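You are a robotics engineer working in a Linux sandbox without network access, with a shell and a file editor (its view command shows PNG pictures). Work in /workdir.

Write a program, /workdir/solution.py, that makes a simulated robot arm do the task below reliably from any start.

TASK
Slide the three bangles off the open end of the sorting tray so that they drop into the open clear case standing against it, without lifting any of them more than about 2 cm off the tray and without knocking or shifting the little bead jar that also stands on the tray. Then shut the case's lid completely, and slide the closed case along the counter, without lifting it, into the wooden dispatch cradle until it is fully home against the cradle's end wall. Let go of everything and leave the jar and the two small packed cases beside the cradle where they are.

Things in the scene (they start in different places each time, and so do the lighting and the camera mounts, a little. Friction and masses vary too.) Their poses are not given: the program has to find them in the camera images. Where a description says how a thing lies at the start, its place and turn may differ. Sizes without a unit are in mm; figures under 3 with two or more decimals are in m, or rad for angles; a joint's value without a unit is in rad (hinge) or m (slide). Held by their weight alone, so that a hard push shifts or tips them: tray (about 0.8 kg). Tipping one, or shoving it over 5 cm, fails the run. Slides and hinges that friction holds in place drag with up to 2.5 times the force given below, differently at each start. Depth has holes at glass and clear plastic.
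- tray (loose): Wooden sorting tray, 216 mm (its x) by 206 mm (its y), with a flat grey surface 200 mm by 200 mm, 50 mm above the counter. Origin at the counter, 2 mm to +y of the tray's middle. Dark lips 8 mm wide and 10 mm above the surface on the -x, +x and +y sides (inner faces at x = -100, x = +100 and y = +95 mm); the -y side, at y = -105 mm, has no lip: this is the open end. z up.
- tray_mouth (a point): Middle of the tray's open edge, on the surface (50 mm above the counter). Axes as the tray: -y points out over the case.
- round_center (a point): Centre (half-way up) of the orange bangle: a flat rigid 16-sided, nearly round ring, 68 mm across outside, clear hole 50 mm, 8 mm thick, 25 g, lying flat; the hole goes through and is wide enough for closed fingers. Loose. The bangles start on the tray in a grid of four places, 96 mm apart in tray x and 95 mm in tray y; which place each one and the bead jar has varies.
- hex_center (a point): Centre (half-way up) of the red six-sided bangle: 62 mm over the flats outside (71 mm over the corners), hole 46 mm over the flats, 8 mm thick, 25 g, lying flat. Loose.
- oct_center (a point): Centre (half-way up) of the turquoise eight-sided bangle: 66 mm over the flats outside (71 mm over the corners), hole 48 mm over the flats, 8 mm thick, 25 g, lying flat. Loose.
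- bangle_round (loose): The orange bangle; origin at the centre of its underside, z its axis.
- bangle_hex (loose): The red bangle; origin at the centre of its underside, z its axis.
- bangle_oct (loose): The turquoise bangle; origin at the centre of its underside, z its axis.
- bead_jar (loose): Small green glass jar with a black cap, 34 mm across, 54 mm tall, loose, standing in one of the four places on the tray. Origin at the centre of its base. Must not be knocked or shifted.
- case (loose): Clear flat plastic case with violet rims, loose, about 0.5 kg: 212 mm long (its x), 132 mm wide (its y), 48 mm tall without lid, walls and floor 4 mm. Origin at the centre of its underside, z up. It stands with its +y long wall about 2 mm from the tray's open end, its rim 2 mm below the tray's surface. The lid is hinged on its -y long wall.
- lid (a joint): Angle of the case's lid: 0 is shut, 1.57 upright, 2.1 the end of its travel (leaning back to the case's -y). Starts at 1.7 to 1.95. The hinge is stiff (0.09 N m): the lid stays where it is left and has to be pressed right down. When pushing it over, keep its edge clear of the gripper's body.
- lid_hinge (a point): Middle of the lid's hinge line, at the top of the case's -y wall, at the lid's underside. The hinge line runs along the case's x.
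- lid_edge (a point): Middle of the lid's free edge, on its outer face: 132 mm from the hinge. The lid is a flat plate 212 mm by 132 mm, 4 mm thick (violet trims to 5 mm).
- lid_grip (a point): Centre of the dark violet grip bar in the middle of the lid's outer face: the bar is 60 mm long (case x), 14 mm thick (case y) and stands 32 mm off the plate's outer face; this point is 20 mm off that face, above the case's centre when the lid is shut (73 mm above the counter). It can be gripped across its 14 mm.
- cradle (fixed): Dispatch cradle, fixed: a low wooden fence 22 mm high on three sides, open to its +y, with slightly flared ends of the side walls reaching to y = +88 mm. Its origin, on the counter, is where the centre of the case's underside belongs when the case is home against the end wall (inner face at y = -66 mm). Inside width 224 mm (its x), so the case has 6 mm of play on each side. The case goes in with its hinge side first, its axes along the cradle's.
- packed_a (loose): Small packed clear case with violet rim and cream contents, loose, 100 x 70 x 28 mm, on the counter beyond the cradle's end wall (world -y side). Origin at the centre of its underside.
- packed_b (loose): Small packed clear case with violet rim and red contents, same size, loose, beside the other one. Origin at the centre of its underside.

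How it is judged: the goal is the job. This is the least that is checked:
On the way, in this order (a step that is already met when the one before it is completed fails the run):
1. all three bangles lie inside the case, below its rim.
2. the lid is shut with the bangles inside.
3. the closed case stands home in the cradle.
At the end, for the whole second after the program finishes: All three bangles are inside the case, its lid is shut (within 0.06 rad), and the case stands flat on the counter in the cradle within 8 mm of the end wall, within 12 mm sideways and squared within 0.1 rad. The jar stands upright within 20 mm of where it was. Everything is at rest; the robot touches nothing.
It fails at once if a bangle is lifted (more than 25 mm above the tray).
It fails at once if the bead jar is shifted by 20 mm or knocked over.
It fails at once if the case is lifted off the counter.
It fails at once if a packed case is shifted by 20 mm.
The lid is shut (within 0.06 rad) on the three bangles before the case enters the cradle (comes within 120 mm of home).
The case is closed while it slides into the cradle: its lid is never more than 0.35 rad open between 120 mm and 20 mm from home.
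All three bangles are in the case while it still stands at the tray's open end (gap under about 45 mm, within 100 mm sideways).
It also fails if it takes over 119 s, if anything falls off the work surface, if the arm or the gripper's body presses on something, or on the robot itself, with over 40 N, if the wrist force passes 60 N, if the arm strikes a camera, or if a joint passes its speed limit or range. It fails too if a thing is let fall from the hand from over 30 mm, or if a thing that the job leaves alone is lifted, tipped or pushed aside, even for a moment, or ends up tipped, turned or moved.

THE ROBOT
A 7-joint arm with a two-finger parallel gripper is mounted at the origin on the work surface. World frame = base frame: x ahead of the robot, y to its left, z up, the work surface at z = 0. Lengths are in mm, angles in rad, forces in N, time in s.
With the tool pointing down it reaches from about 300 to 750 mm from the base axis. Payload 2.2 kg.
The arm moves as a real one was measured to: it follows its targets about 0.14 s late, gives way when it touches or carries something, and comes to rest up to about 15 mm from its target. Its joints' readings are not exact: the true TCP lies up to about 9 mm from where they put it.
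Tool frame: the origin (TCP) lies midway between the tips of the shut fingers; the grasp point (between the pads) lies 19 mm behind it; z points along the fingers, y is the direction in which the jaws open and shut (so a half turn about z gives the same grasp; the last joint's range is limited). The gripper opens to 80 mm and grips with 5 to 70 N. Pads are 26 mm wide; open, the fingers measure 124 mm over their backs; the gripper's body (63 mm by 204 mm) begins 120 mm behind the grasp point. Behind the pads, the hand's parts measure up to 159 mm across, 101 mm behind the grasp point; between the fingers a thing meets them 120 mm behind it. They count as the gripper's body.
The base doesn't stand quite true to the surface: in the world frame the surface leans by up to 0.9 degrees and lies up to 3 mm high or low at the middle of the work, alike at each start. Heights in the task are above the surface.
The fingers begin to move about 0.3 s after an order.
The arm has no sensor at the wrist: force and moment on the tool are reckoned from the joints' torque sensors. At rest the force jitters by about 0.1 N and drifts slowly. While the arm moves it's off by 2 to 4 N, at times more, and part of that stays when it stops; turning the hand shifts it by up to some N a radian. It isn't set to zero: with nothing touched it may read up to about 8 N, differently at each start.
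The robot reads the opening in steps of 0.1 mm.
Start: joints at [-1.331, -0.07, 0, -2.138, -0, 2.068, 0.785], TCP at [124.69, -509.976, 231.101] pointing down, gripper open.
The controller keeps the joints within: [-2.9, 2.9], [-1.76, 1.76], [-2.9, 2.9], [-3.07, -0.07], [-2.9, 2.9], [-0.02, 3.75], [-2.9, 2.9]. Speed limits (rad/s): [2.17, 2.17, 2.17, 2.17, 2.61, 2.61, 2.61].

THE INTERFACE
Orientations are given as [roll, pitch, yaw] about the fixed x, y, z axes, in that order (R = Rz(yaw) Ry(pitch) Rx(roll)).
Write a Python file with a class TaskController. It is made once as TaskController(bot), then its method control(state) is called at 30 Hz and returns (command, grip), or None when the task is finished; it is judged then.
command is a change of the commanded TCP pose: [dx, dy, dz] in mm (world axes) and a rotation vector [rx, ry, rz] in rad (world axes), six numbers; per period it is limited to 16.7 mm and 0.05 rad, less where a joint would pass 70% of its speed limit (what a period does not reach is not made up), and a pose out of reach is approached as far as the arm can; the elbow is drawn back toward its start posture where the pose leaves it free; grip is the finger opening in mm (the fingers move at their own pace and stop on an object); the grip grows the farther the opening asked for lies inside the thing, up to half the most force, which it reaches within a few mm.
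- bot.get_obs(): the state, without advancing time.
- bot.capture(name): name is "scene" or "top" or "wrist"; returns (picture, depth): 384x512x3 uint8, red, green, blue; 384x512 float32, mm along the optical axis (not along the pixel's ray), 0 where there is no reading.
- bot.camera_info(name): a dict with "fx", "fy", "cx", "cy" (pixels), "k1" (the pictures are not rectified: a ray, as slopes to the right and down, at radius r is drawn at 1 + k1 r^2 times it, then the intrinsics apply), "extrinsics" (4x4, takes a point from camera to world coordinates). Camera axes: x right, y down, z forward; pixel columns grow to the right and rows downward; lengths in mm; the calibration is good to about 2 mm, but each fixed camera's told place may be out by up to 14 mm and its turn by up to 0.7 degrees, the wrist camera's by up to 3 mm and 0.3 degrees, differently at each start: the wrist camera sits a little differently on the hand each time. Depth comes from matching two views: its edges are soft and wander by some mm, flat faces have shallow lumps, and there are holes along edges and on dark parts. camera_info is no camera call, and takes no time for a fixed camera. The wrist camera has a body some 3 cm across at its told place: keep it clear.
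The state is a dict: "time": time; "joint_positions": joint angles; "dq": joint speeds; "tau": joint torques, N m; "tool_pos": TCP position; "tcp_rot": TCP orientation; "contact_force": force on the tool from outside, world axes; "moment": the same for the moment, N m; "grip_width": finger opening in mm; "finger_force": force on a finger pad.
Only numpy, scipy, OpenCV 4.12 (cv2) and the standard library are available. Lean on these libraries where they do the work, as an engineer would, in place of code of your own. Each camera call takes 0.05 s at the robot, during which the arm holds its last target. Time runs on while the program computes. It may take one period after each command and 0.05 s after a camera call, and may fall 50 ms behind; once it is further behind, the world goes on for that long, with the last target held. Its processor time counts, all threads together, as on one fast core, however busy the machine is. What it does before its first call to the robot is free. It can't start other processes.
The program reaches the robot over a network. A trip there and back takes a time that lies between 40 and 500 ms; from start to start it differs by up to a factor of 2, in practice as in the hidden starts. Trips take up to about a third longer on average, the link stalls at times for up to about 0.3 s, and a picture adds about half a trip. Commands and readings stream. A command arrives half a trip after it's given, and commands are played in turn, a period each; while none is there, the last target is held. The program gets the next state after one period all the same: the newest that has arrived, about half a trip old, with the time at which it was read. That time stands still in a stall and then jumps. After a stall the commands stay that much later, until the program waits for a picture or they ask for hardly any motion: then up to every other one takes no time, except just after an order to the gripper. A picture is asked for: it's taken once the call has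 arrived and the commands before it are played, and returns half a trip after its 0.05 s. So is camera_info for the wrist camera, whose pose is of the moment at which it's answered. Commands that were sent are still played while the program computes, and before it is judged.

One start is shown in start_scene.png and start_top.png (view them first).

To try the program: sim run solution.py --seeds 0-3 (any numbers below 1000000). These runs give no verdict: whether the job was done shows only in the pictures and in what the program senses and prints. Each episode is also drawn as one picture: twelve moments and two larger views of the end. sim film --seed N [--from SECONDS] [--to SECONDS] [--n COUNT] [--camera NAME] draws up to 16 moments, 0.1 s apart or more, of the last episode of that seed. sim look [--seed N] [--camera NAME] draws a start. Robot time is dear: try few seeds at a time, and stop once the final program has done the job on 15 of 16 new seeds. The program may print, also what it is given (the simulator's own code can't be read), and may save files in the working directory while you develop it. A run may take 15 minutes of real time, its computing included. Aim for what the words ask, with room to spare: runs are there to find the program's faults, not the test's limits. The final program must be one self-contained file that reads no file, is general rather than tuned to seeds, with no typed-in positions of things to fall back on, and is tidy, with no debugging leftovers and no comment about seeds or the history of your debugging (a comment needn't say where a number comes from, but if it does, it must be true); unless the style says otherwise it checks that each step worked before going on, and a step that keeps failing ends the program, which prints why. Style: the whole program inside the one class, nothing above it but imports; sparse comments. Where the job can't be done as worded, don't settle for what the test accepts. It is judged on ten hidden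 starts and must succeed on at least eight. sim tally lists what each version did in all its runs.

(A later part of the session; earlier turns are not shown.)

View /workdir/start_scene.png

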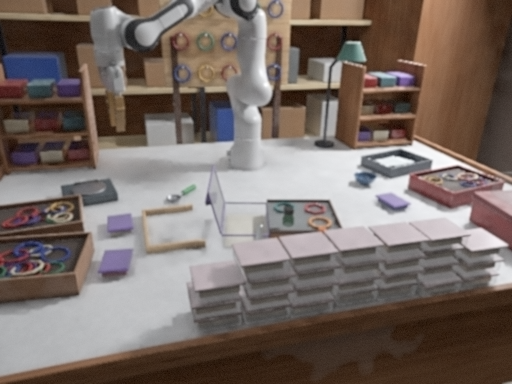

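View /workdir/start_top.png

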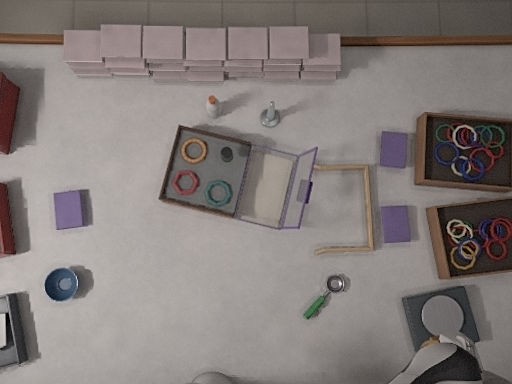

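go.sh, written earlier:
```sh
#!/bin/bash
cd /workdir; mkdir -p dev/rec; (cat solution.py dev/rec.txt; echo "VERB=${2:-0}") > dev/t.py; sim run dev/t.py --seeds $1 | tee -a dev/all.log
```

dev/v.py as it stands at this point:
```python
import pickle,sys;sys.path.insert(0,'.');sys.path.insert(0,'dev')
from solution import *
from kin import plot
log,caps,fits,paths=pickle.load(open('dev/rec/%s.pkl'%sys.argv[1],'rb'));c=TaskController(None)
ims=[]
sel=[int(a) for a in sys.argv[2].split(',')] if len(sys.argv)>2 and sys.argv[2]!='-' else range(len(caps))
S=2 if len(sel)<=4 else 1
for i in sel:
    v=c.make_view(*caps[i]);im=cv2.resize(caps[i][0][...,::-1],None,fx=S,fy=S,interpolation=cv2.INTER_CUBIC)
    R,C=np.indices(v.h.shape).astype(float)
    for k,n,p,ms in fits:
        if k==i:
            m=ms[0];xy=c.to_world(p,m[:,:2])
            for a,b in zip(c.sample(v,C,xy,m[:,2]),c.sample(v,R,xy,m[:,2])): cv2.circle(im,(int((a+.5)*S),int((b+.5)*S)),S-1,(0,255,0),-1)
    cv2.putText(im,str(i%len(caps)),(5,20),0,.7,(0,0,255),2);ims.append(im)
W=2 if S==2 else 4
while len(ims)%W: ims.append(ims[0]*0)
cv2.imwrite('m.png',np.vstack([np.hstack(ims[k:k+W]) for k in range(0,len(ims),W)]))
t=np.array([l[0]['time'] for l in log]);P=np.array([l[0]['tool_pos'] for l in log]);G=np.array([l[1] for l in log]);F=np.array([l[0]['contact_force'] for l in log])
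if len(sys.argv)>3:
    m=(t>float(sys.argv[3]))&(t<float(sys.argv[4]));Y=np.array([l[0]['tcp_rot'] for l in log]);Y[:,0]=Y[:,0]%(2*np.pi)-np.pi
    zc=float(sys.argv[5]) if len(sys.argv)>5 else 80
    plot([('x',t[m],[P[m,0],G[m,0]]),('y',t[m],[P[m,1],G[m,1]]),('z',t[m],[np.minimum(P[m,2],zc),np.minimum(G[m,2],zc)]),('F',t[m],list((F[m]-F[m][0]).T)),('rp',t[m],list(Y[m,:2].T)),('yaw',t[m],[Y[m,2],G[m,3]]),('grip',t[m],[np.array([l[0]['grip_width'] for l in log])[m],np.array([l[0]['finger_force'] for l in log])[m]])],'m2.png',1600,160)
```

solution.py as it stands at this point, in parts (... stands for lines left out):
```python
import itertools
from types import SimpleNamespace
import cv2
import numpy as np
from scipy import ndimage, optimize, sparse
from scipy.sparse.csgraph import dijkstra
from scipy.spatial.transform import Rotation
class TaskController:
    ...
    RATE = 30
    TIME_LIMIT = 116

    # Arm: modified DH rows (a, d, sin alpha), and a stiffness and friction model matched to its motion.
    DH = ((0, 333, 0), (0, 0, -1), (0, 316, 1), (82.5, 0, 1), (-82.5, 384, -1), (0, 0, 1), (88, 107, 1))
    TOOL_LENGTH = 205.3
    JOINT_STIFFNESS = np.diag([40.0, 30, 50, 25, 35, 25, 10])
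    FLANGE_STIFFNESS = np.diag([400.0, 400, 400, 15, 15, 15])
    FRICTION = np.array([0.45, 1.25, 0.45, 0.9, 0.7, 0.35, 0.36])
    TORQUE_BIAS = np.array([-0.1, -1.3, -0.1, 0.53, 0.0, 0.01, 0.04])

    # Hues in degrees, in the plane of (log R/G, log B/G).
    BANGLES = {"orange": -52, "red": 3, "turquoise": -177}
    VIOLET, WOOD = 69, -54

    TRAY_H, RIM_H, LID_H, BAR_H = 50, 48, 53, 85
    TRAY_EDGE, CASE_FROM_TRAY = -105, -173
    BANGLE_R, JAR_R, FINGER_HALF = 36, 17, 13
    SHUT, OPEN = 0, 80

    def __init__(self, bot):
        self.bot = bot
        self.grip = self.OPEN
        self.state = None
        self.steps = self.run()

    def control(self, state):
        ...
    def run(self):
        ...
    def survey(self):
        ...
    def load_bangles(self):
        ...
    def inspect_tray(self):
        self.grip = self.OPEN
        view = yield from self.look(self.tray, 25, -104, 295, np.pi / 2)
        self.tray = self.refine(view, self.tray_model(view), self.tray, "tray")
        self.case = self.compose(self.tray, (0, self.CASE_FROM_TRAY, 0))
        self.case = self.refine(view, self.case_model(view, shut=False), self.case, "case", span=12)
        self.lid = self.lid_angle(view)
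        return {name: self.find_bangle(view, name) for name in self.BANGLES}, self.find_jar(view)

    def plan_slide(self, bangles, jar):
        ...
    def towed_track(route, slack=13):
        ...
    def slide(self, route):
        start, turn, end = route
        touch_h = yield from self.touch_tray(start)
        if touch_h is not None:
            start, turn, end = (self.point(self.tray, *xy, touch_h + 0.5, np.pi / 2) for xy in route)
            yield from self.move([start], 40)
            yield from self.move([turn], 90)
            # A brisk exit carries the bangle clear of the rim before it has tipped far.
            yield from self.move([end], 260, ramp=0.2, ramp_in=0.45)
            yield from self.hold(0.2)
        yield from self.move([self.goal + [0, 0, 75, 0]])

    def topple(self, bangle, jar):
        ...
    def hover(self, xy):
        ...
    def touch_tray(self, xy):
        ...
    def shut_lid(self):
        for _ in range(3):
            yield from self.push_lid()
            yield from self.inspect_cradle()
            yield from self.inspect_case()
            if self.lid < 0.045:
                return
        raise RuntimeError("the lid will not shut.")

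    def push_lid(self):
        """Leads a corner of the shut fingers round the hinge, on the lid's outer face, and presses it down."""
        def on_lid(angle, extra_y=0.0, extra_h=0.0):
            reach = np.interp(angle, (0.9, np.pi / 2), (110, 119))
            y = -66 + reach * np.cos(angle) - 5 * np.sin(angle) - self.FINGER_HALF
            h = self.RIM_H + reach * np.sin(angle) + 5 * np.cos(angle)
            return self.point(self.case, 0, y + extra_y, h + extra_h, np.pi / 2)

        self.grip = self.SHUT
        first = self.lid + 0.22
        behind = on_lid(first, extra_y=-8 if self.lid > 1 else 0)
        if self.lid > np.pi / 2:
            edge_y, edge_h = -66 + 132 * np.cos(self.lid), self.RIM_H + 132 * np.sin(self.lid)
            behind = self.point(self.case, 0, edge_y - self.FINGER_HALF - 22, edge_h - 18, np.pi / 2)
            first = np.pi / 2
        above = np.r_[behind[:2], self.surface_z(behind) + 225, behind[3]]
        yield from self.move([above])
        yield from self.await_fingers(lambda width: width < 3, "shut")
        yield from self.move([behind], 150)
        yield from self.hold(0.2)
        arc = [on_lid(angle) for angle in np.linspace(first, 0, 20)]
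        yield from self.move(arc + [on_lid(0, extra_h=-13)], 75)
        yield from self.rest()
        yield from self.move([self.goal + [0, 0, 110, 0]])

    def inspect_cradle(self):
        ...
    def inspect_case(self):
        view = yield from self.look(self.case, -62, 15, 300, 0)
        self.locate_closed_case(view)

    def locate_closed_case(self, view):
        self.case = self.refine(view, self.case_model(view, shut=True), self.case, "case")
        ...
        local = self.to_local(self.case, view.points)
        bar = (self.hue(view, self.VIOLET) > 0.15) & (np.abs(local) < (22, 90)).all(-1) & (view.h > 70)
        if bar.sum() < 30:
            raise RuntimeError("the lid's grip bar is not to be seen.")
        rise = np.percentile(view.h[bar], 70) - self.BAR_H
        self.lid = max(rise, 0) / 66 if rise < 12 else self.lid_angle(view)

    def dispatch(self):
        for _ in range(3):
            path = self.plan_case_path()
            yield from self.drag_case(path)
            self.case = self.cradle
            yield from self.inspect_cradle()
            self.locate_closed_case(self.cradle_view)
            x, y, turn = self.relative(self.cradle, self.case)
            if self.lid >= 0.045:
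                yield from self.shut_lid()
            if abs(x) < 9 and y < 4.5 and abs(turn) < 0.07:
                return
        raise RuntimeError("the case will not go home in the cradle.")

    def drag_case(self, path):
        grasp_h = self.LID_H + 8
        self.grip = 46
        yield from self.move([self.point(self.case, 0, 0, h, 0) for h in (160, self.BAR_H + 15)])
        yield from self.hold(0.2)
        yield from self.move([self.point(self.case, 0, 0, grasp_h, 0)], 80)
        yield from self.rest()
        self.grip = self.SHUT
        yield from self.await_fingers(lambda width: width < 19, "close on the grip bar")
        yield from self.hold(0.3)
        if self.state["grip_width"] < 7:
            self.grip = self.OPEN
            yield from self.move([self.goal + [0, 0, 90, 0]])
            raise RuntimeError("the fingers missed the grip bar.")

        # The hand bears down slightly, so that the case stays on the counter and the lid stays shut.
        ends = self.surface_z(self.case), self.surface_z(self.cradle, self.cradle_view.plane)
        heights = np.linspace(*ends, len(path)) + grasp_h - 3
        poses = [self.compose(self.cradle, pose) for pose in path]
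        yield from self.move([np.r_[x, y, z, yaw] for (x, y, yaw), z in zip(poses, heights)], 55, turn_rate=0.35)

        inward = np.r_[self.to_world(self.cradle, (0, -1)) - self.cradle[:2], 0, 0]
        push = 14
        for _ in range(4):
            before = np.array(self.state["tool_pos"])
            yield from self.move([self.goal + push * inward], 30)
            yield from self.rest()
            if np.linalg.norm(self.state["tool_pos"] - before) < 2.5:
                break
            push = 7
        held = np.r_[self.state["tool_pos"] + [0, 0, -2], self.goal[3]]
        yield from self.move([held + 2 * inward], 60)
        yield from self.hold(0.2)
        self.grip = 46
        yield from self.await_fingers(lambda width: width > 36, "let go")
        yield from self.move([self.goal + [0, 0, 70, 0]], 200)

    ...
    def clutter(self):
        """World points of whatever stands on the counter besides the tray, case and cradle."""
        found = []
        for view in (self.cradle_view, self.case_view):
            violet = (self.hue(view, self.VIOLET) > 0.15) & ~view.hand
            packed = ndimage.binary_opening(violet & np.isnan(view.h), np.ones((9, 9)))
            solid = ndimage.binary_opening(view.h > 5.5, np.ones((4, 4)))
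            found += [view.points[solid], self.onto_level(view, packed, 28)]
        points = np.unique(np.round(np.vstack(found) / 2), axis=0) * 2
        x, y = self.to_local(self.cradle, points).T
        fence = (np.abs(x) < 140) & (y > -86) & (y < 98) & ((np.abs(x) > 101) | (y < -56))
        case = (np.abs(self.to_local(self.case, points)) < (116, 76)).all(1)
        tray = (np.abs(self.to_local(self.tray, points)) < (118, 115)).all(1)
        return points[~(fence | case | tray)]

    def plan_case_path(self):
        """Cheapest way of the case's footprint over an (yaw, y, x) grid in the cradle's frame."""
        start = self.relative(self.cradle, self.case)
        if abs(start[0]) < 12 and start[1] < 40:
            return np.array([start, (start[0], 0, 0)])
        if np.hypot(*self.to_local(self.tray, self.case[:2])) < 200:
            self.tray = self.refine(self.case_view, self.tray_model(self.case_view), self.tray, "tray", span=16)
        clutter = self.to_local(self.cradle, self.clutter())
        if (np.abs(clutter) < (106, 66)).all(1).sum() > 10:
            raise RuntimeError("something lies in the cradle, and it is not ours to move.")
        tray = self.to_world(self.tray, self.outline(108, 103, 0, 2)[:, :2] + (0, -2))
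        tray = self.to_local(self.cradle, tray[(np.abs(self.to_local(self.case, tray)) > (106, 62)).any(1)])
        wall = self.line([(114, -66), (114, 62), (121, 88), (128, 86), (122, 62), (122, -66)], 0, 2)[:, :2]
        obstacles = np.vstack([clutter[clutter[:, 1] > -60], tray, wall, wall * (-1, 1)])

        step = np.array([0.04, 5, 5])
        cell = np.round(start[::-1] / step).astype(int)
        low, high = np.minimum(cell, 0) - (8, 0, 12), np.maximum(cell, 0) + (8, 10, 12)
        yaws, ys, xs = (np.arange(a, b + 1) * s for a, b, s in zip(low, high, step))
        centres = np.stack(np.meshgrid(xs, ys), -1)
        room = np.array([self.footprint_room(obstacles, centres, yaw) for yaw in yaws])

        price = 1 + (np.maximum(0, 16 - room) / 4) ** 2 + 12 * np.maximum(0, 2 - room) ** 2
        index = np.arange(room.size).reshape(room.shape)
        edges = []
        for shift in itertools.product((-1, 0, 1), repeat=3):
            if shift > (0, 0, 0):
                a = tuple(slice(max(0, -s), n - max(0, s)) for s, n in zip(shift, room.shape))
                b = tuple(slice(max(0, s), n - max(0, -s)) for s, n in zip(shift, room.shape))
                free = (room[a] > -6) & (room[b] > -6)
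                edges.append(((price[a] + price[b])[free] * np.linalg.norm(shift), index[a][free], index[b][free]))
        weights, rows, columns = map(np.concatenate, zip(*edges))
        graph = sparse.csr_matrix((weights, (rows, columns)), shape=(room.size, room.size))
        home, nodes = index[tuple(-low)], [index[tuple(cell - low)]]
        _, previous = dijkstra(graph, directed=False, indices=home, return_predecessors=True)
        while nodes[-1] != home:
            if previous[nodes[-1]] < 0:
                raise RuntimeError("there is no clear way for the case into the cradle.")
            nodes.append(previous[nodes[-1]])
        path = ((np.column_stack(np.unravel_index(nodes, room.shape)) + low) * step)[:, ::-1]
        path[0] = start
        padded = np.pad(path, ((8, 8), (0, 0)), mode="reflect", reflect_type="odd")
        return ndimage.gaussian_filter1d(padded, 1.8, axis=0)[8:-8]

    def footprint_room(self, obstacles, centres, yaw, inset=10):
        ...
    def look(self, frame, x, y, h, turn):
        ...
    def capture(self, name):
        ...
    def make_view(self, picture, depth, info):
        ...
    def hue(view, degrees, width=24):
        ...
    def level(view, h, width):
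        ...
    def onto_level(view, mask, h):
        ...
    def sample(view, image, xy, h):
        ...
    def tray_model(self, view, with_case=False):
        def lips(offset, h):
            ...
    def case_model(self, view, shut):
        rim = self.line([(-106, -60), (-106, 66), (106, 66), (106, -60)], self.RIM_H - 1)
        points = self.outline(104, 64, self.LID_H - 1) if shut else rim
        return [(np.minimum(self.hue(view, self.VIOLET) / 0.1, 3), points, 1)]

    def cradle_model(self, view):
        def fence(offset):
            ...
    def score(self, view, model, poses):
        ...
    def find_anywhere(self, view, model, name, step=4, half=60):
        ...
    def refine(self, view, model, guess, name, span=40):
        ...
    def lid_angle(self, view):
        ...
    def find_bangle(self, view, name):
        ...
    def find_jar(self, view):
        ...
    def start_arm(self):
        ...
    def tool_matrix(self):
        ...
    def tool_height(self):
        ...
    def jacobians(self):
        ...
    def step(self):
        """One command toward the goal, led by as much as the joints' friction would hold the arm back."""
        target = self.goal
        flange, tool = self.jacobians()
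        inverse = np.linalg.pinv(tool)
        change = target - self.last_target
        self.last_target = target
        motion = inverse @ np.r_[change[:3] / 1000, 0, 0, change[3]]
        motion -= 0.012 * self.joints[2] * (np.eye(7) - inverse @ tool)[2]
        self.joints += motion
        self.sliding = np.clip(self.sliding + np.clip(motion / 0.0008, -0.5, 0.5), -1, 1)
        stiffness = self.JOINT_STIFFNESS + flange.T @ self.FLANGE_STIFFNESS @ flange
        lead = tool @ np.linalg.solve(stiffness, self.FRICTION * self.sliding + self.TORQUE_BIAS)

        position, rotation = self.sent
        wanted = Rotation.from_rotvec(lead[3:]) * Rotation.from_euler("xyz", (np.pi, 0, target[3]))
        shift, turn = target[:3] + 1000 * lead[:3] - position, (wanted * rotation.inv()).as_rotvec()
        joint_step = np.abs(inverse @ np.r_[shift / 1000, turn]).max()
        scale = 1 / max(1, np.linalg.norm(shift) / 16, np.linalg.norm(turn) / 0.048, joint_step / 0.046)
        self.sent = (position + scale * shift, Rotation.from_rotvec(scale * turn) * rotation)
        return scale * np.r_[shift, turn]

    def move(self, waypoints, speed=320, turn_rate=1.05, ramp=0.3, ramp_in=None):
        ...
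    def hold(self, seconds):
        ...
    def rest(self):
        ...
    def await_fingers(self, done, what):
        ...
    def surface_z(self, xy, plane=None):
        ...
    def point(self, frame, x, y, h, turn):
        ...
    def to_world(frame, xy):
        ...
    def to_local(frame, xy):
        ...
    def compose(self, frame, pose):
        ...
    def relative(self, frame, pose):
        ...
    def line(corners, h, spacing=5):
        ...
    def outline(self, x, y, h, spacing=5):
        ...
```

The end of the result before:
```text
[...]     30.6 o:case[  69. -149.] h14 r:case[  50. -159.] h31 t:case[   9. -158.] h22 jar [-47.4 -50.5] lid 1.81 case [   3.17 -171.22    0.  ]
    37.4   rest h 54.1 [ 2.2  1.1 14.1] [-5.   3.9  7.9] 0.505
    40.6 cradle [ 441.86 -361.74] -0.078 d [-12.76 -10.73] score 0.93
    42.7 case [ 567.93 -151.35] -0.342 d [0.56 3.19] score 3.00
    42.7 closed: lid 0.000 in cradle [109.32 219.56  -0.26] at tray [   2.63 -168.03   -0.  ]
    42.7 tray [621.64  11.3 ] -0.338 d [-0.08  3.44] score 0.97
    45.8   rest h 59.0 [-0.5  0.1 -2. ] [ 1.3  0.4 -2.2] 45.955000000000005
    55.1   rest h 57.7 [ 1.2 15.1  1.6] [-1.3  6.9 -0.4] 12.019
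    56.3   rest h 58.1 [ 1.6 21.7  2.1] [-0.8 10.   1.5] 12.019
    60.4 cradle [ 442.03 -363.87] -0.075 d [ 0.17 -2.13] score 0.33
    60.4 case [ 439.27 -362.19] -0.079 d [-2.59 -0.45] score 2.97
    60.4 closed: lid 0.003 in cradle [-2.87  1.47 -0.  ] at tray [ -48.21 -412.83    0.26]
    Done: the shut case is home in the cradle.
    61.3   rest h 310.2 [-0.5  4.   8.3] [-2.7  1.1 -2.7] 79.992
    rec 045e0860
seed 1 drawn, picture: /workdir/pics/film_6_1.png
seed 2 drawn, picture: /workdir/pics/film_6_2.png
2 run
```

```bash
cd /workdir && python3 dev/v.py 045e0860 3,4,6,7 42 60 80; cat > dev/p.py <<'E'
import pickle,sys;sys.path.insert(0,'.')
from solution import *
c=TaskController(None);ims=[]
for k in sys.argv[1:]:
    log,caps,fits,paths=pickle.load(open('dev/rec/%s.pkl'%k,'rb'))
    im=np.full((600,800,3),255,np.uint8)
    if paths:
        path,cl,tr,ca,cr=paths[0]
        f=lambda w:(c.to_local(cr,w)[:,::-1]*[-1,-1]+[650,300]).astype(np.int32)
        if path is not None:
            for p in path[::4]: cv2.polylines(im,[f(c.to_world(c.compose(cr,p),c.outline(106,66,0)[:,:2]))],True,(230,200,200))
        for p in f(cl): cv2.circle(im,tuple(p),1,(0,0,255),-1)
        cv2.polylines(im,[f(c.to_world(tr,c.outline(108,103,0)[:,:2]+(0,-2)))],True,(0,90,150))
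        cv2.polylines(im,[f(c.to_world(ca,c.outline(106,66,0)[:,:2]))],True,(255,0,150))
        cv2.polylines(im,[f(c.to_world(cr,[(-119,88),(-112,62),(-112,-66),(112,-66),(112,62),(119,88)]))],False,(0,150,0))
        P=np.array([l[0]['tool_pos'][:2] for l in log if 8<l[0]['grip_width']<16 and l[0]['finger_force']>3])
        if len(P): cv2.polylines(im,[f(P)],False,(0,0,0))
        if path is not None: cv2.polylines(im,[f(c.to_world(cr,path[:,:2]))],False,(255,0,0))
    cv2.putText(im,k,(5,20),0,.6,0);ims.append(im)
while len(ims)%2: ims.append(ims[0]*0)
cv2.imwrite('m3.png',np.vstack([np.hstack(ims[k:k+2]) for k in range(0,len(ims),2)]))
E
python3 dev/p.py 049be9d3 045e0860
```

View /workdir/m.png

View /workdir/m2.png

View /workdir/m3.png

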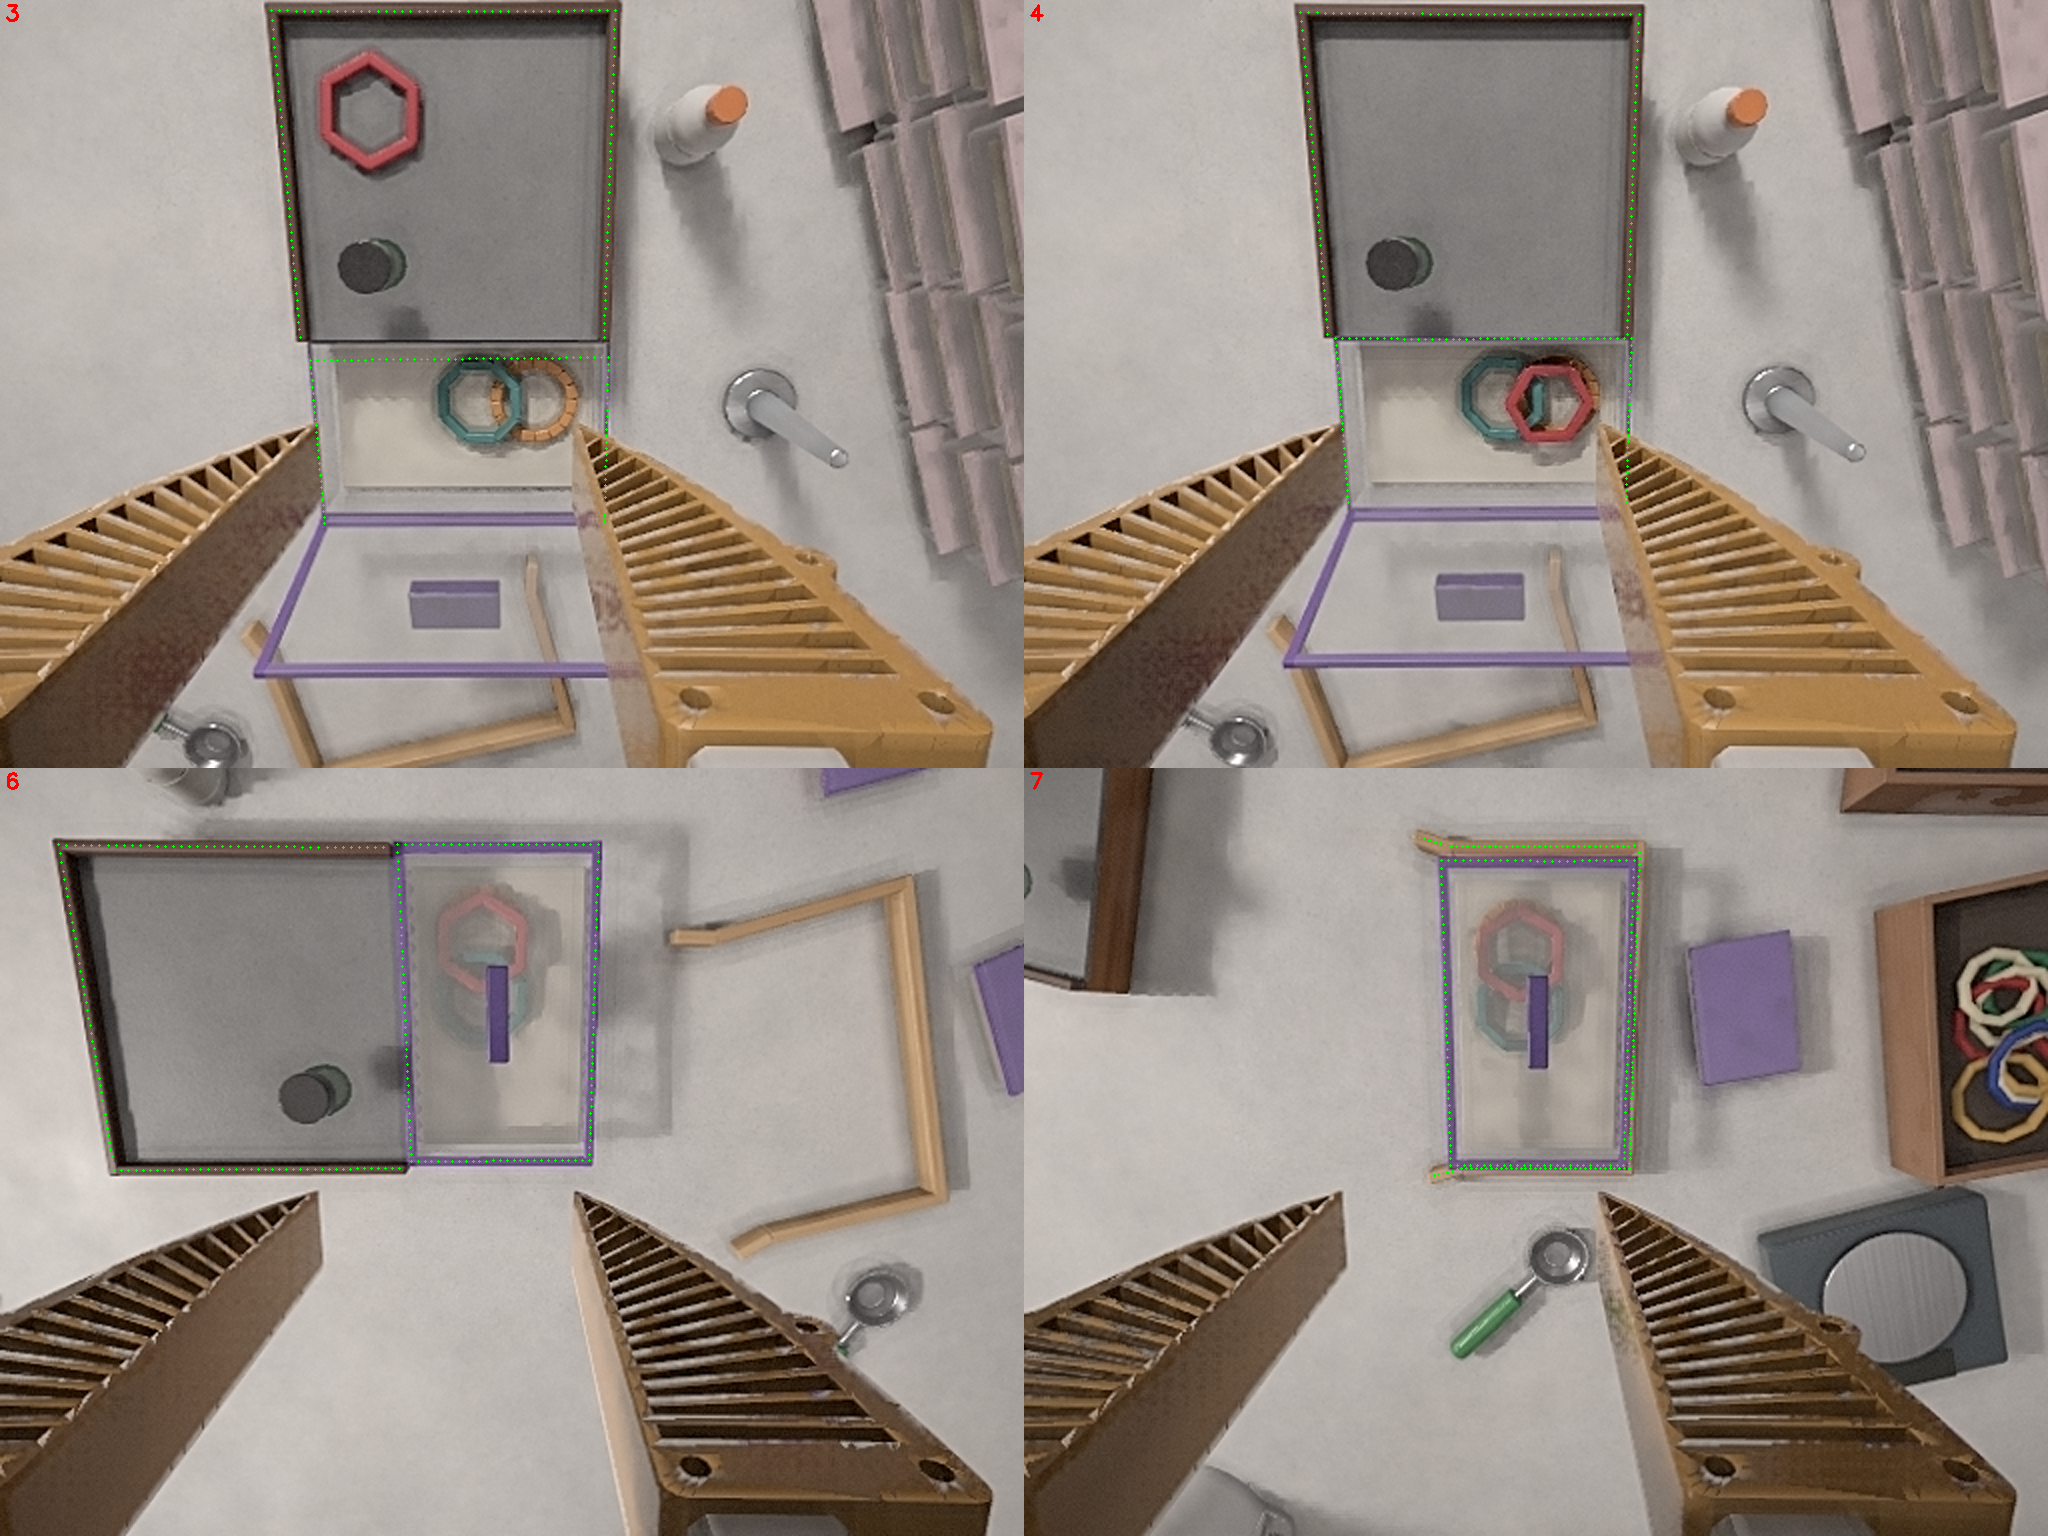

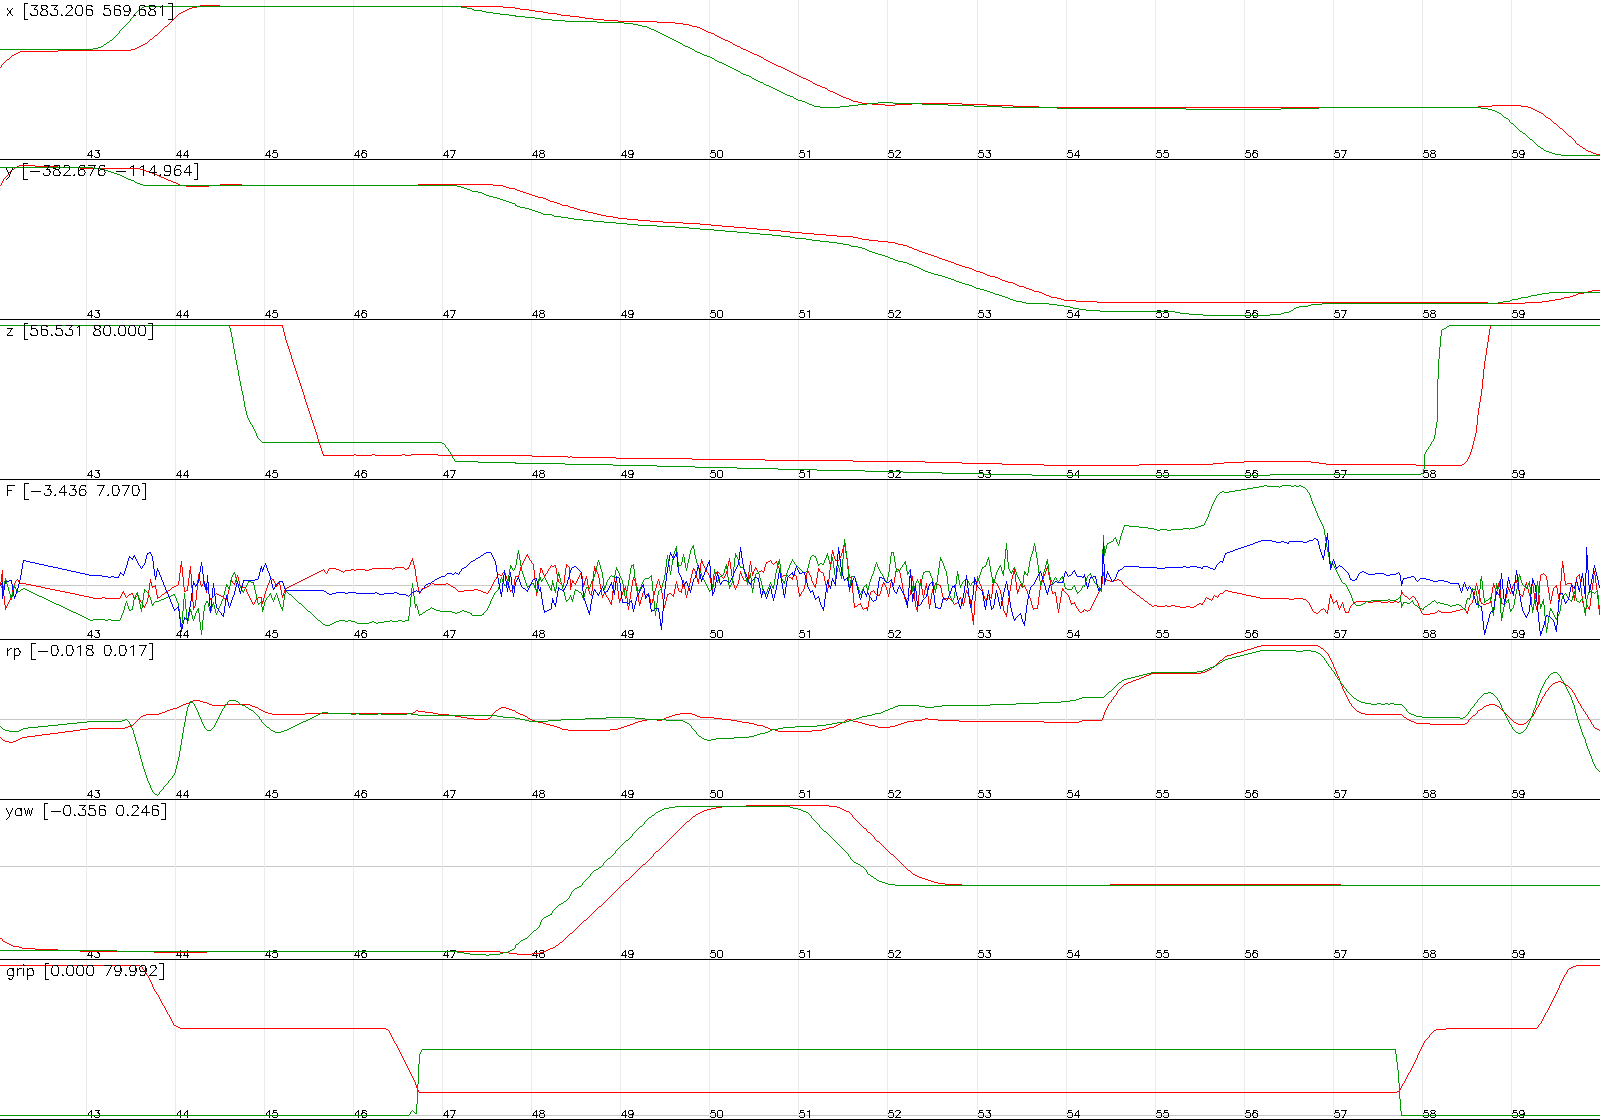

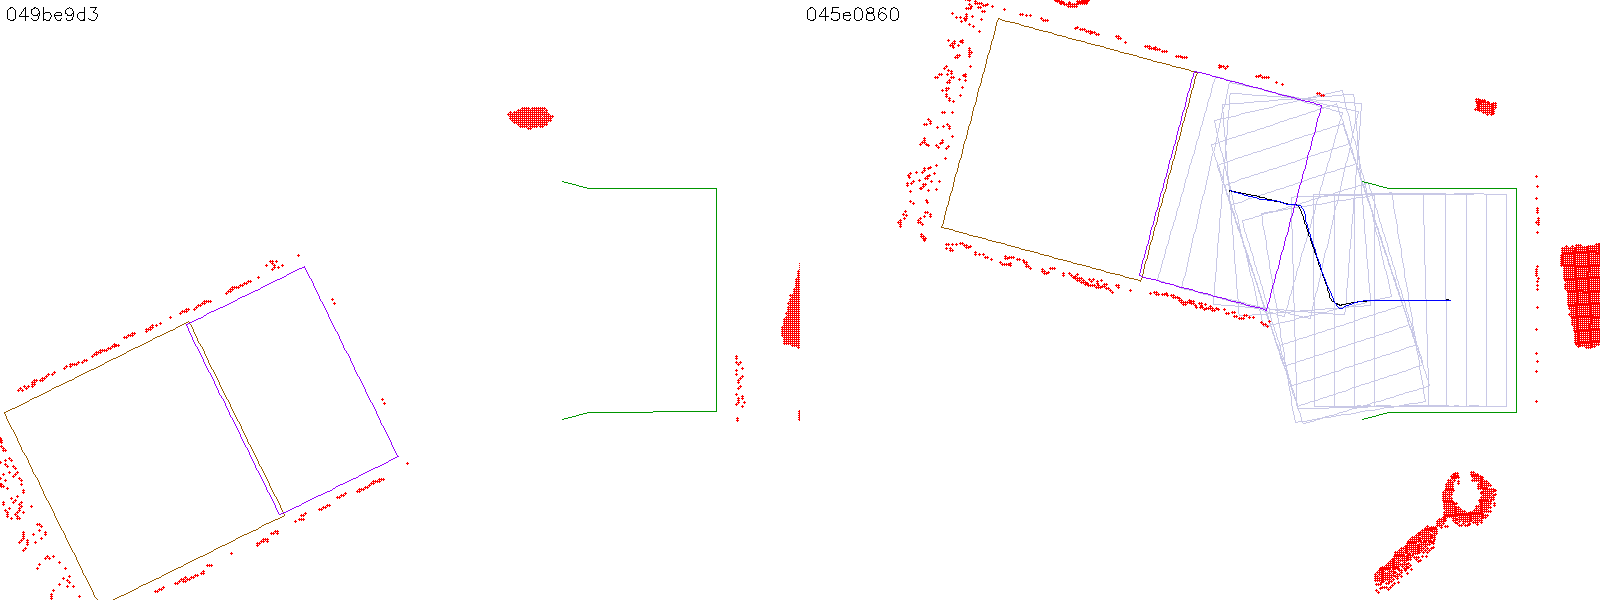

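```bash
cd /workdir && python3 - <<'E'
s=open('solution.py').read()
a=s.index("        found = []\n"); b=s.index("    def plan_case_path")
s=s[:a]+'''        found = []
        for view in (self.cradle_view, self.case_view):
            # Depth smears at a thing's edge, so the pixels next to the known things are left out too.
            fringe = ndimage.binary_dilation(self.is_known(view.points) & (view.h > 10), np.ones((7, 7)))
            solid = ndimage.binary_opening((view.h > 4.5) & ~fringe, np.ones((4, 4)))
            # The packed cases give no depth and are found by their colour.
            packed = ndimage.binary_opening((self.hue(view, self.VIOLET) > 0.15) & np.isnan(view.h), np.ones((9, 9)))
            found += [view.points[solid], self.onto_level(view, packed, 28)]
        points = np.unique(np.round(np.vstack(found) / 2), axis=0) * 2
        return points[~self.is_known(points)]

    def is_known(self, points):
        x, y = np.moveaxis(self.to_local(self.cradle, points), -1, 0)
        fence = (np.abs(x) < 136) & (y > -84) & (y < 96) & ((np.abs(x) > 104) | (y < -58))
        case = (np.abs(self.to_local(self.case, points)) < (114, 74)).all(-1)
        tray = (np.abs(self.to_local(self.tray, points)) < (116, 112)).all(-1)
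        return fence | case | tray

'''+s[b:]
s=s.replace('''        rim = self.line([(-106, -60), (-106, 66), (106, 66), (106, -60)], self.RIM_H - 1)
        points = self.outline(104, 64, self.LID_H - 1) if shut else rim
''','''        points = self.outline(104, 64, self.LID_H - 1) if shut else self.outline(106, 67, self.RIM_H) - (0, 1, 0)
''').replace('self.case, "case", span=12)','self.case, "case", span=8)')
s=s.replace('''            self.case = self.cradle
            yield from self.inspect_cradle()
            self.locate_closed_case(self.cradle_view)
            x, y, turn = self.relative(self.cradle, self.case)
            if self.lid >= 0.045:
                yield from self.shut_lid()
            if abs(x) < 9 and y < 4.5 and abs(turn) < 0.07:
''','''            yield from self.inspect_case()
            if self.lid > self.LID_SHUT:
                yield from self.shut_lid()
            x, y, turn = self.relative(self.cradle, self.case)
            if abs(x) < 10 and y < 5.5 and abs(turn) < 0.07:
''')
s=s.replace('''            yield from self.push_lid()
            yield from self.inspect_cradle()
            yield from self.inspect_case()
            if self.lid < 0.045:''','''            yield from self.push_lid()
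            yield from self.inspect_case()
            if self.lid <= self.LID_SHUT:''')
s=s.replace('''    def dispatch(self):
''','''    def dispatch(self):
        yield from self.inspect_cradle()
''')
s=s.replace('''        view = yield from self.look(self.case, -62, 15, 300, 0)
        self.locate_closed_case(view)

    def locate_closed_case(self, view):
''','''        self.grip = self.OPEN
        view = yield from self.look(self.case, -62, 15, 300, 0)
''')
s=s.replace("    SHUT, OPEN = 0, 80\n","    LID_SHUT = 0.04\n    SHUT, OPEN = 0, 80\n")
s=s.replace('''        yield from self.move([held + 2 * inward], 60)
''','''        self.case = held[[0, 1, 3]]
        yield from self.move([held + 2 * inward], 60)
''')
s=s.replace('''        yield from self.move(arc + [on_lid(0, extra_h=-13)], 75)
''','''        yield from self.move(arc + [on_lid(0, extra_h=-11)], 75, ramp=0.9, ramp_in=0.3)
''')
s=s.replace("touch_h + 0.5","touch_h")
s=s.replace('''    TORQUE_BIAS =''','''    EXTRA_DAMPING = np.array([0.0, 3, 0, 2.5, -0.5, -0.5, 0])
    TORQUE_BIAS =''')
s=s.replace('''        lead = tool @ np.linalg.solve(stiffness, self.FRICTION * self.sliding + self.TORQUE_BIAS)
''','''        torque = self.FRICTION * self.sliding + self.EXTRA_DAMPING * motion * self.RATE + self.TORQUE_BIAS
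        lead = tool @ np.linalg.solve(stiffness, torque)
''')
open('solution.py','w').write(s)
r=open('dev/rec.txt').read()
r=r.replace("""def locate_closed_case(s,v):
        super().locate_closed_case(v);""","""def inspect_case(s):
        yield from super().inspect_case();""")
r=r.replace("cl=s.clutter(); s._paths.append([None,cl,s.tray,s.case,s.cradle]); r=super().plan_case_path(); s._paths[-1][0]=r; return r","""s._paths.append([None,np.zeros((0,2)),s.tray,s.case,s.cradle]); r=super().plan_case_path(); s._paths[-1][0]=r; return r
    def clutter(s):
        c=super().clutter(); s._paths[-1][1]=c; s._paths[-1][2]=s.tray; return c""")
open('dev/rec.txt','w').write(r)
E
cat > dev/g.py <<'E'
import pickle,sys;sys.path.insert(0,'.')
from solution import *
np.set_printoptions(precision=2,suppress=True)
c=TaskController(None);ims=[]
for k in ('049be9d3','045e0860'):
    log,caps,fits,paths=pickle.load(open('dev/rec/%s.pkl'%k,'rb'))
    _,_,c.tray,c.case,c.cradle=paths[0]
    c.cradle_view,c.case_view=c.make_view(*caps[5]),c.make_view(*caps[6]);p=c.plan_case_path()
    pickle.dump((log,caps,fits,[[p,c.clutter(),c.tray,c.case,c.cradle]]),open('dev/rec/x%s.pkl'%k,'wb'))
    for i,n,p,_ in fits:
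        if n=='tray' and 0<i<5:
            v=c.make_view(*caps[i]);m=c.case_model(v,False);c.case=c.refine(v,m,c.compose(p,(0,-173,0)),'c',8);print(c.relative(p,c.case),c.score(v,m,c.case),c.lid_angle(v))
v=c.make_view(*caps[3]);print(np.nan_to_num(v.h[202,358:430:2],nan=-9).round())
E
python3 dev/g.py; python3 dev/p.py x049be9d3 x045e0860
```

View /workdir/m3.png

```text
[  -0.53 -172.98    0.01] [0.91] 1.7999999999999998
[   0.87 -171.06    0.01] [0.97] 1.815
[   0.18 -172.22    0.01] [0.94] 1.815
[  -0.25 -173.23   -0.  ] [0.97] 1.815
[   5.05 -173.59    0.03] [0.99] 1.7999999999999998
[   3.87 -172.13    0.01] [0.94] 1.8299999999999998
[   3.81 -175.41    0.  ] [0.92] 1.77
[   2.94 -171.07    0.  ] [1.19] 1.815
[ 0. -0.  7.  9. 10. 10. 11. 11. 14. 21. 26. 33. 36. 41. 44. 46. 45. 42.
 29. 14.  5. -1.  0. -1.  2.  0.  2.  1.  0. -1.  0. -1. -0. -1.  0. -1.]
```

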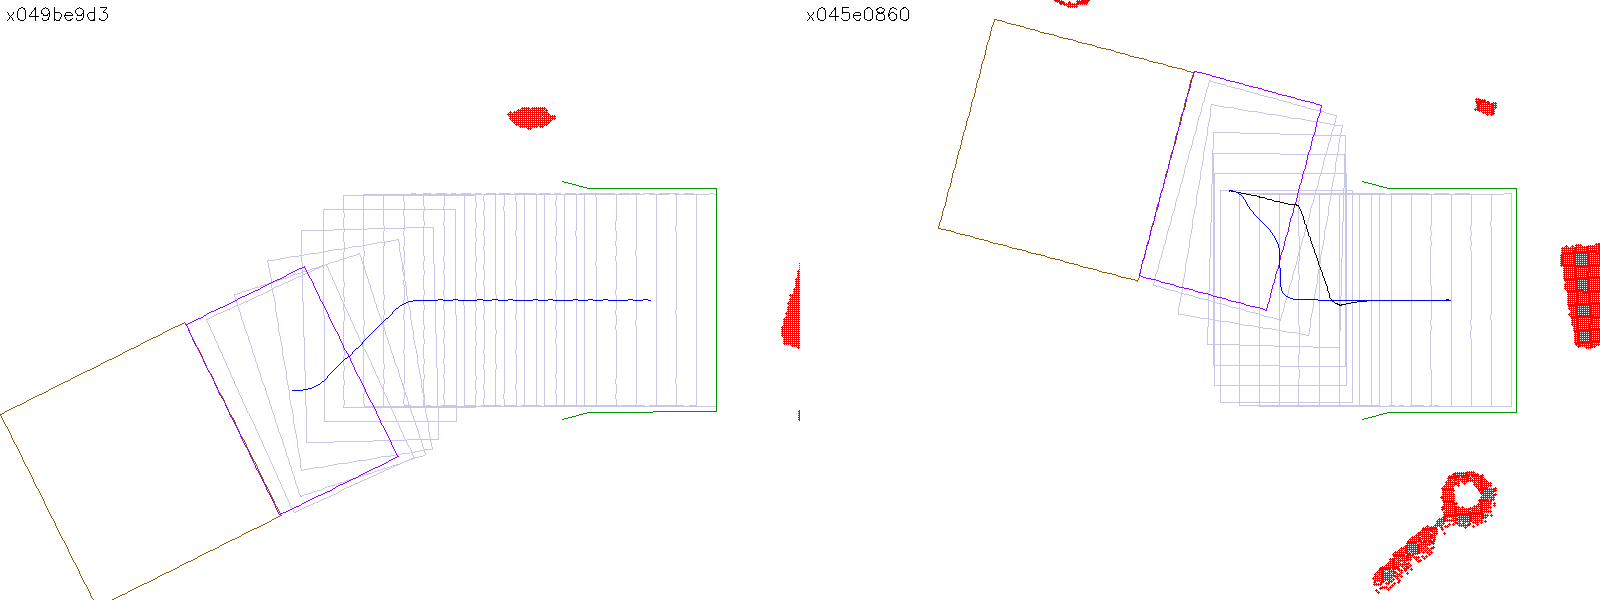

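```bash
cd /workdir && python3 - <<'E'
s=open('solution.py').read()
s=s.replace('''        grasp_h = self.LID_H + 8
''','''        grasp_h = self.LID_H + 8
        self.plane = self.case_view.plane
''')
open('solution.py','w').write(s)
E
dev/go.sh 1,27,28,20,0
```

```text
seed 1: ran (64.02 s, 3.63 s of it while the program computed)
  peaks (forces smoothed over 0.04 s; joint_speed as a share of its limit): {'wrist_N': 10.54, 'joint_speed': 0.44}
  printed:
    0.6 tray [433.11 205.23] 0.462 d [-0.89 -0.77] score 0.92
    0.6 cradle [ 602.96 -302.03] 0.003 d [ 0.96 -0.03] score 0.71
    7.6 o:tray[-50. -53.] h59 r:tray[-50.  46.] h59 t:tray[ 50. -42.] h59 jar [44.1 42.2] lid 1.80 case [   0.58 -172.48    0.01]
    7.6 route orange [ -50.  -53.  -50.  -53.  -53. -194.]
    10.9 touch 49.1 err [ 1.1 -1.6  3.1]
    14.8   drag h 50.9..52.2 exit 52.2 x at exit -50
    14.8 o:case[ -56. -153.] h13 r:tray[-50.  46.] h59 t:tray[ 50. -43.] h59 jar [43.7 42.3] lid 1.81 case [   0.31 -171.08    0.01]
    14.8 route turquoise [  50.  -43.   50.  -43.   54. -193.]
    18.1 touch 50.1 err [ 1.1 -1.3  4.1]
    22.1   drag h 51.4..52.1 exit 52.1 x at exit 54
    22.1 o:case[ -56. -153.] h13 r:tray[-50.  45.] h59 t:case[  37. -155.] h13 jar [43.1 41.9] lid 1.81 case [   0.13 -171.57    0.  ]
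    22.1 route red [ -50.   45.  -50.   45.   -9. -194.]
    25.4 touch 50.4 err [ 1.8 -1.7  4.4]
    29.8   drag h 52.1..53.5 exit 52.4 x at exit -19
    29.8 o:case[ -59. -153.] h13 r:case[ -21. -147.] h23 t:case[  38. -154.] h13 jar [42.9 41.8] lid 1.81 case [   0.25 -171.28    0.01]
    40.1 closed: lid 0.000 in cradle [-79.36 334.97   0.46] at tray [   0.53 -164.8     0.  ]
    61.7 closed: lid 0.000 in cradle [ 1.49 -2.27 -0.  ] at tray [ -77.86 -534.98   -0.46]
    Done: the shut case is home in the cradle.
    rec 049be9d3
seed 27: ran (60.93 s, 3.48 s of it while the program computed)
  peaks (forces smoothed over 0.04 s; joint_speed as a share of its limit): {'wrist_N': 9.49, 'joint_speed': 0.43}
  printed:
    0.6 tray [645.82  87.01] -0.383 d [-0.18  1.01] score 0.96
    0.6 cradle [ 615.37 -266.36] -0.001 d [ 1.37 -0.36] score 0.69
    6.8 o:tray[-43.  46.] h59 r:tray[ 45. -48.] h59 t:tray[52. 38.] h59 jar [-44.2 -50. ] lid 1.74 case [  -3.34 -170.71    0.  ]
    6.8 route red [  45.  -48.   45.  -48.   51. -193.]
    10.1 touch 51.0 err [ 0.2 -1.   5. ]
    14.1   drag h 50.9..51.3 exit 50.8 x at exit 51
    14.1 o:tray[-42.  46.] h59 r:case[  57. -148.] h13 t:tray[52. 37.] h59 jar [-44.3 -50.8] lid 1.75 case [  -3.46 -170.89   -0.  ]
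    14.1 route turquoise [  52.   37.   52.   37.    6. -193.]
    17.4 touch 51.3 err [ 0.4 -0.4  5.3]
    21.8   drag h 51.5..51.8 exit 51.6 x at exit 22
    21.8 o:tray[-43.  45.] h59 r:case[  60. -147.] h13 t:case[  15. -156.] h22 jar [-44.2 -50.8] lid 1.77 case [  -3.78 -171.16   -0.  ]
    21.8 route orange [ -43.   45.   35.   20.   41. -193.]
    25.1 touch 51.3 err [ 0.7 -1.   5.3]
    30.6   drag h 50.9..52.5 exit 51.1 x at exit 43
    30.6 o:case[  48. -158.] h33 r:case[  62. -144.] h15 t:case[  12. -154.] h22 jar [-43.9 -51.4] lid 1.77 case [  -3.64 -171.41    0.01]
    41.0 closed: lid 0.000 in cradle [-38.32 192.4   -0.38] at tray [  -4.1  -172.98    0.01]
    58.6 closed: lid 0.005 in cradle [-0.22 -1.22 -0.  ] at tray [ 107.06 -339.32    0.38]
    Done: the shut case is home in the cradle.
    rec 04220855
seed 28: ran (44.17 s, 3.11 s of it while the program computed)
  peaks (forces smoothed over 0.04 s; joint_speed as a share of its limit): {'wrist_N': 9.57, 'joint_speed': 0.45}
  printed:
    0.6 tray [601.51 145.35] 0.101 d [-0.49 -0.65] score 0.96
    0.6 cradle [ 413.52 -318.  ] 0.115 d [-0.48 -0.  ] score 0.56
    6.9 o:tray[ 49. -51.] h59 r:tray[44. 41.] h59 t:tray[-52. -56.] h59 jar [-45.   37.8] lid 1.77 case [   0.9  -173.24    0.01]
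    6.9 route turquoise [ -52.  -56.  -52.  -56.  -53. -195.]
    10.2 touch 51.6 err [ 1.1 -2.3  5.6]
    14.1   drag h 52.1..53.0 exit 53.0 x at exit -52
    14.1 o:tray[ 49. -53.] h59 r:tray[44. 39.] h59 t:case[ -49. -162.] h13 jar [-45.1  34.9] lid 1.80 case [  -1.69 -173.52    0.  ]
    14.1 route orange [  49.  -53.   49.  -53.   52. -196.]
    17.3 touch 51.4 err [0.3 0.2 5.4]
    21.4   drag h 51.9..52.0 exit 52.0 x at exit 51
    21.4 o:case[  52. -155.] h13 r:tray[44. 39.] h59 t:case[ -52. -160.] h13 jar [-45.3  34.9] lid 1.83 case [  -1.13 -172.79    0.01]
    21.4 route red [  44.   39.   44.   39.   -1. -195.]
    24.6 touch 51.9 err [ 0.6 -0.1  5.9]
    28.9   drag h 51.9..52.3 exit 51.8 x at exit 14
    28.9 o:case[  59. -157.] h13 r:case[   6. -147.] h21 t:case[ -59. -160.] h13 jar [-44.9  36.5] lid 1.81 case [  -1.75 -171.      0.  ]
    39.3 closed: lid 0.000 in cradle [249.45 246.5   -0.  ] at tray [   3.   -171.37    0.01]
    Stopped: something lies in the cradle, and it is not ours to move.
    rec 0435ef8c
seed 20: ran (60.5 s, 3.38 s of it while the program computed)
  peaks (forces smoothed over 0.04 s; joint_speed as a share of its limit): {'wrist_N': 9.67, 'joint_speed': 0.48}
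  printed:
    0.6 tray [567.21   0.48] -0.600 d [ 1.21 -1.52] score 0.92
    0.6 cradle [ 430.75 -349.44] -0.082 d [0.75 0.56] score 0.41
    6.2 o:tray[-50.  37.] h59 r:tray[52. 37.] h59 t:tray[ 51. -53.] h60 jar [-50.1 -56.7] lid 1.81 case [   1.64 -168.98    0.01]
    6.2 route turquoise [  51.  -53.   51.  -53.   56. -191.]
    9.4 touch 49.3 err [ 0.2 -2.5  3.3]
    13.2   drag h 49.4..49.6 exit 49.4 x at exit 55
    13.2 o:tray[-50.  37.] h59 r:tray[52. 36.] h59 t:case[  69. -165.] h14 jar [-50.4 -57.5] lid 1.83 case [   0.48 -170.03   -0.01]
    13.2 route red [  52.   36.   50.   11.   -9. -192.]
    16.4 touch 50.3 err [ 0.5 -1.4  4.3]
    21.1   drag h 50.3..51.4 exit 51.4 x at exit 13
    21.1 o:tray[-50.  36.] h59 r:case[ -12. -156.] h13 t:case[  63. -169.] h13 jar [-50.8 -58.1] lid 1.81 case [  -0.21 -170.19   -0.  ]
    21.1 route orange [ -50.   36.   35.   11.   27. -192.]
    24.5 touch 50.8 err [ 0.3 -1.1  4.8]
    30.1   drag h 50.6..52.6 exit 51.5 x at exit 32
    30.1 o:case[  35. -160.] h21 r:case[ -15. -158.] h13 t:case[  75. -165.] h13 jar [-50.5 -60.1] lid 1.81 case [  -0.2  -172.49    0.  ]
    40.5 closed: lid 0.000 in cradle [ 34.17 214.02  -0.5 ] at tray [   0.38 -170.26   -0.01]
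    58.3 closed: lid 0.000 in cradle [-1.64 -0.5  -0.  ] at tray [  68.61 -373.43    0.49]
    Done: the shut case is home in the cradle.
    rec 040fa9cd
seed 0: ran (45.88 s, 3.47 s of it while the program computed)
  peaks (forces smoothed over 0.04 s; joint_speed as a share of its limit): {'wrist_N': 9.06, 'joint_speed': 0.39}
  printed:
    0.5 tray [579.22  45.47] 0.064 d [ 1.22 -0.53] score 0.98
    0.5 cradle [ 550.6  -371.73] 0.041 d [ 0.6  -1.73] score 0.50
    7.1 o:tray[-45.  32.] h59 r:tray[52. 40.] h59 t:tray[ 37. -48.] h59 jar [-45.3 -50.4] lid 1.96 case [   2.4  -172.48    0.  ]
    7.1 route turquoise [  37.  -48.   37.  -48.   56. -194.]
    10.2 touch 49.8 err [ 0.6 -3.1  3.8]
    13.9   drag h 50.9..51.5 exit 51.5 x at exit 49
    13.9 o:tray[-45.  32.] h59 r:tray[52. 40.] h59 t:case[  50. -151.] h13 jar [-44.9 -50.4] lid 1.98 case [   2.58 -171.97    0.01]
    13.9 route red [  52.   40.   50.   15.    3. -194.]
    17.2 touch 51.0 err [ 0.8 -1.9  5. ]
    21.9   drag h 50.6..51.3 exit 50.7 x at exit 20
    21.9 o:tray[-45.  31.] h59 r:case[   7. -165.] h21 t:case[  57. -150.] h13 jar [-45.1 -50.7] lid 1.92 case [   3.35 -173.65    0.02]
    21.9 route orange [ -45.   31.   35.    6.   30. -196.]
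    25.3 touch 50.3 err [ 0.8 -0.9  4.3]
    30.9   drag h 50.9..52.7 exit 51.4 x at exit 32
    30.9 o:case[  29. -161.] h32 r:case[   3. -163.] h21 t:case[  62. -139.] h13 jar [-45.5 -48.4] lid 1.95 case [   1.08 -170.58   -0.  ]
    41.5 closed: lid 0.000 in cradle [ 46.   238.76   0.03] at tray [   0.14 -165.47   -0.01]
    Stopped: something lies in the cradle, and it is not ours to move.
    rec 04906e4b
seed 0 drawn, picture: /workdir/pics/film_11_0.png
seed 1 drawn, picture: /workdir/pics/film_11_1.png
seed 20 drawn, picture: /workdir/pics/film_11_20.png
seed 27 drawn, picture: /workdir/pics/film_11_27.png
seed 28 drawn, picture: /workdir/pics/film_11_28.png
5 run
```

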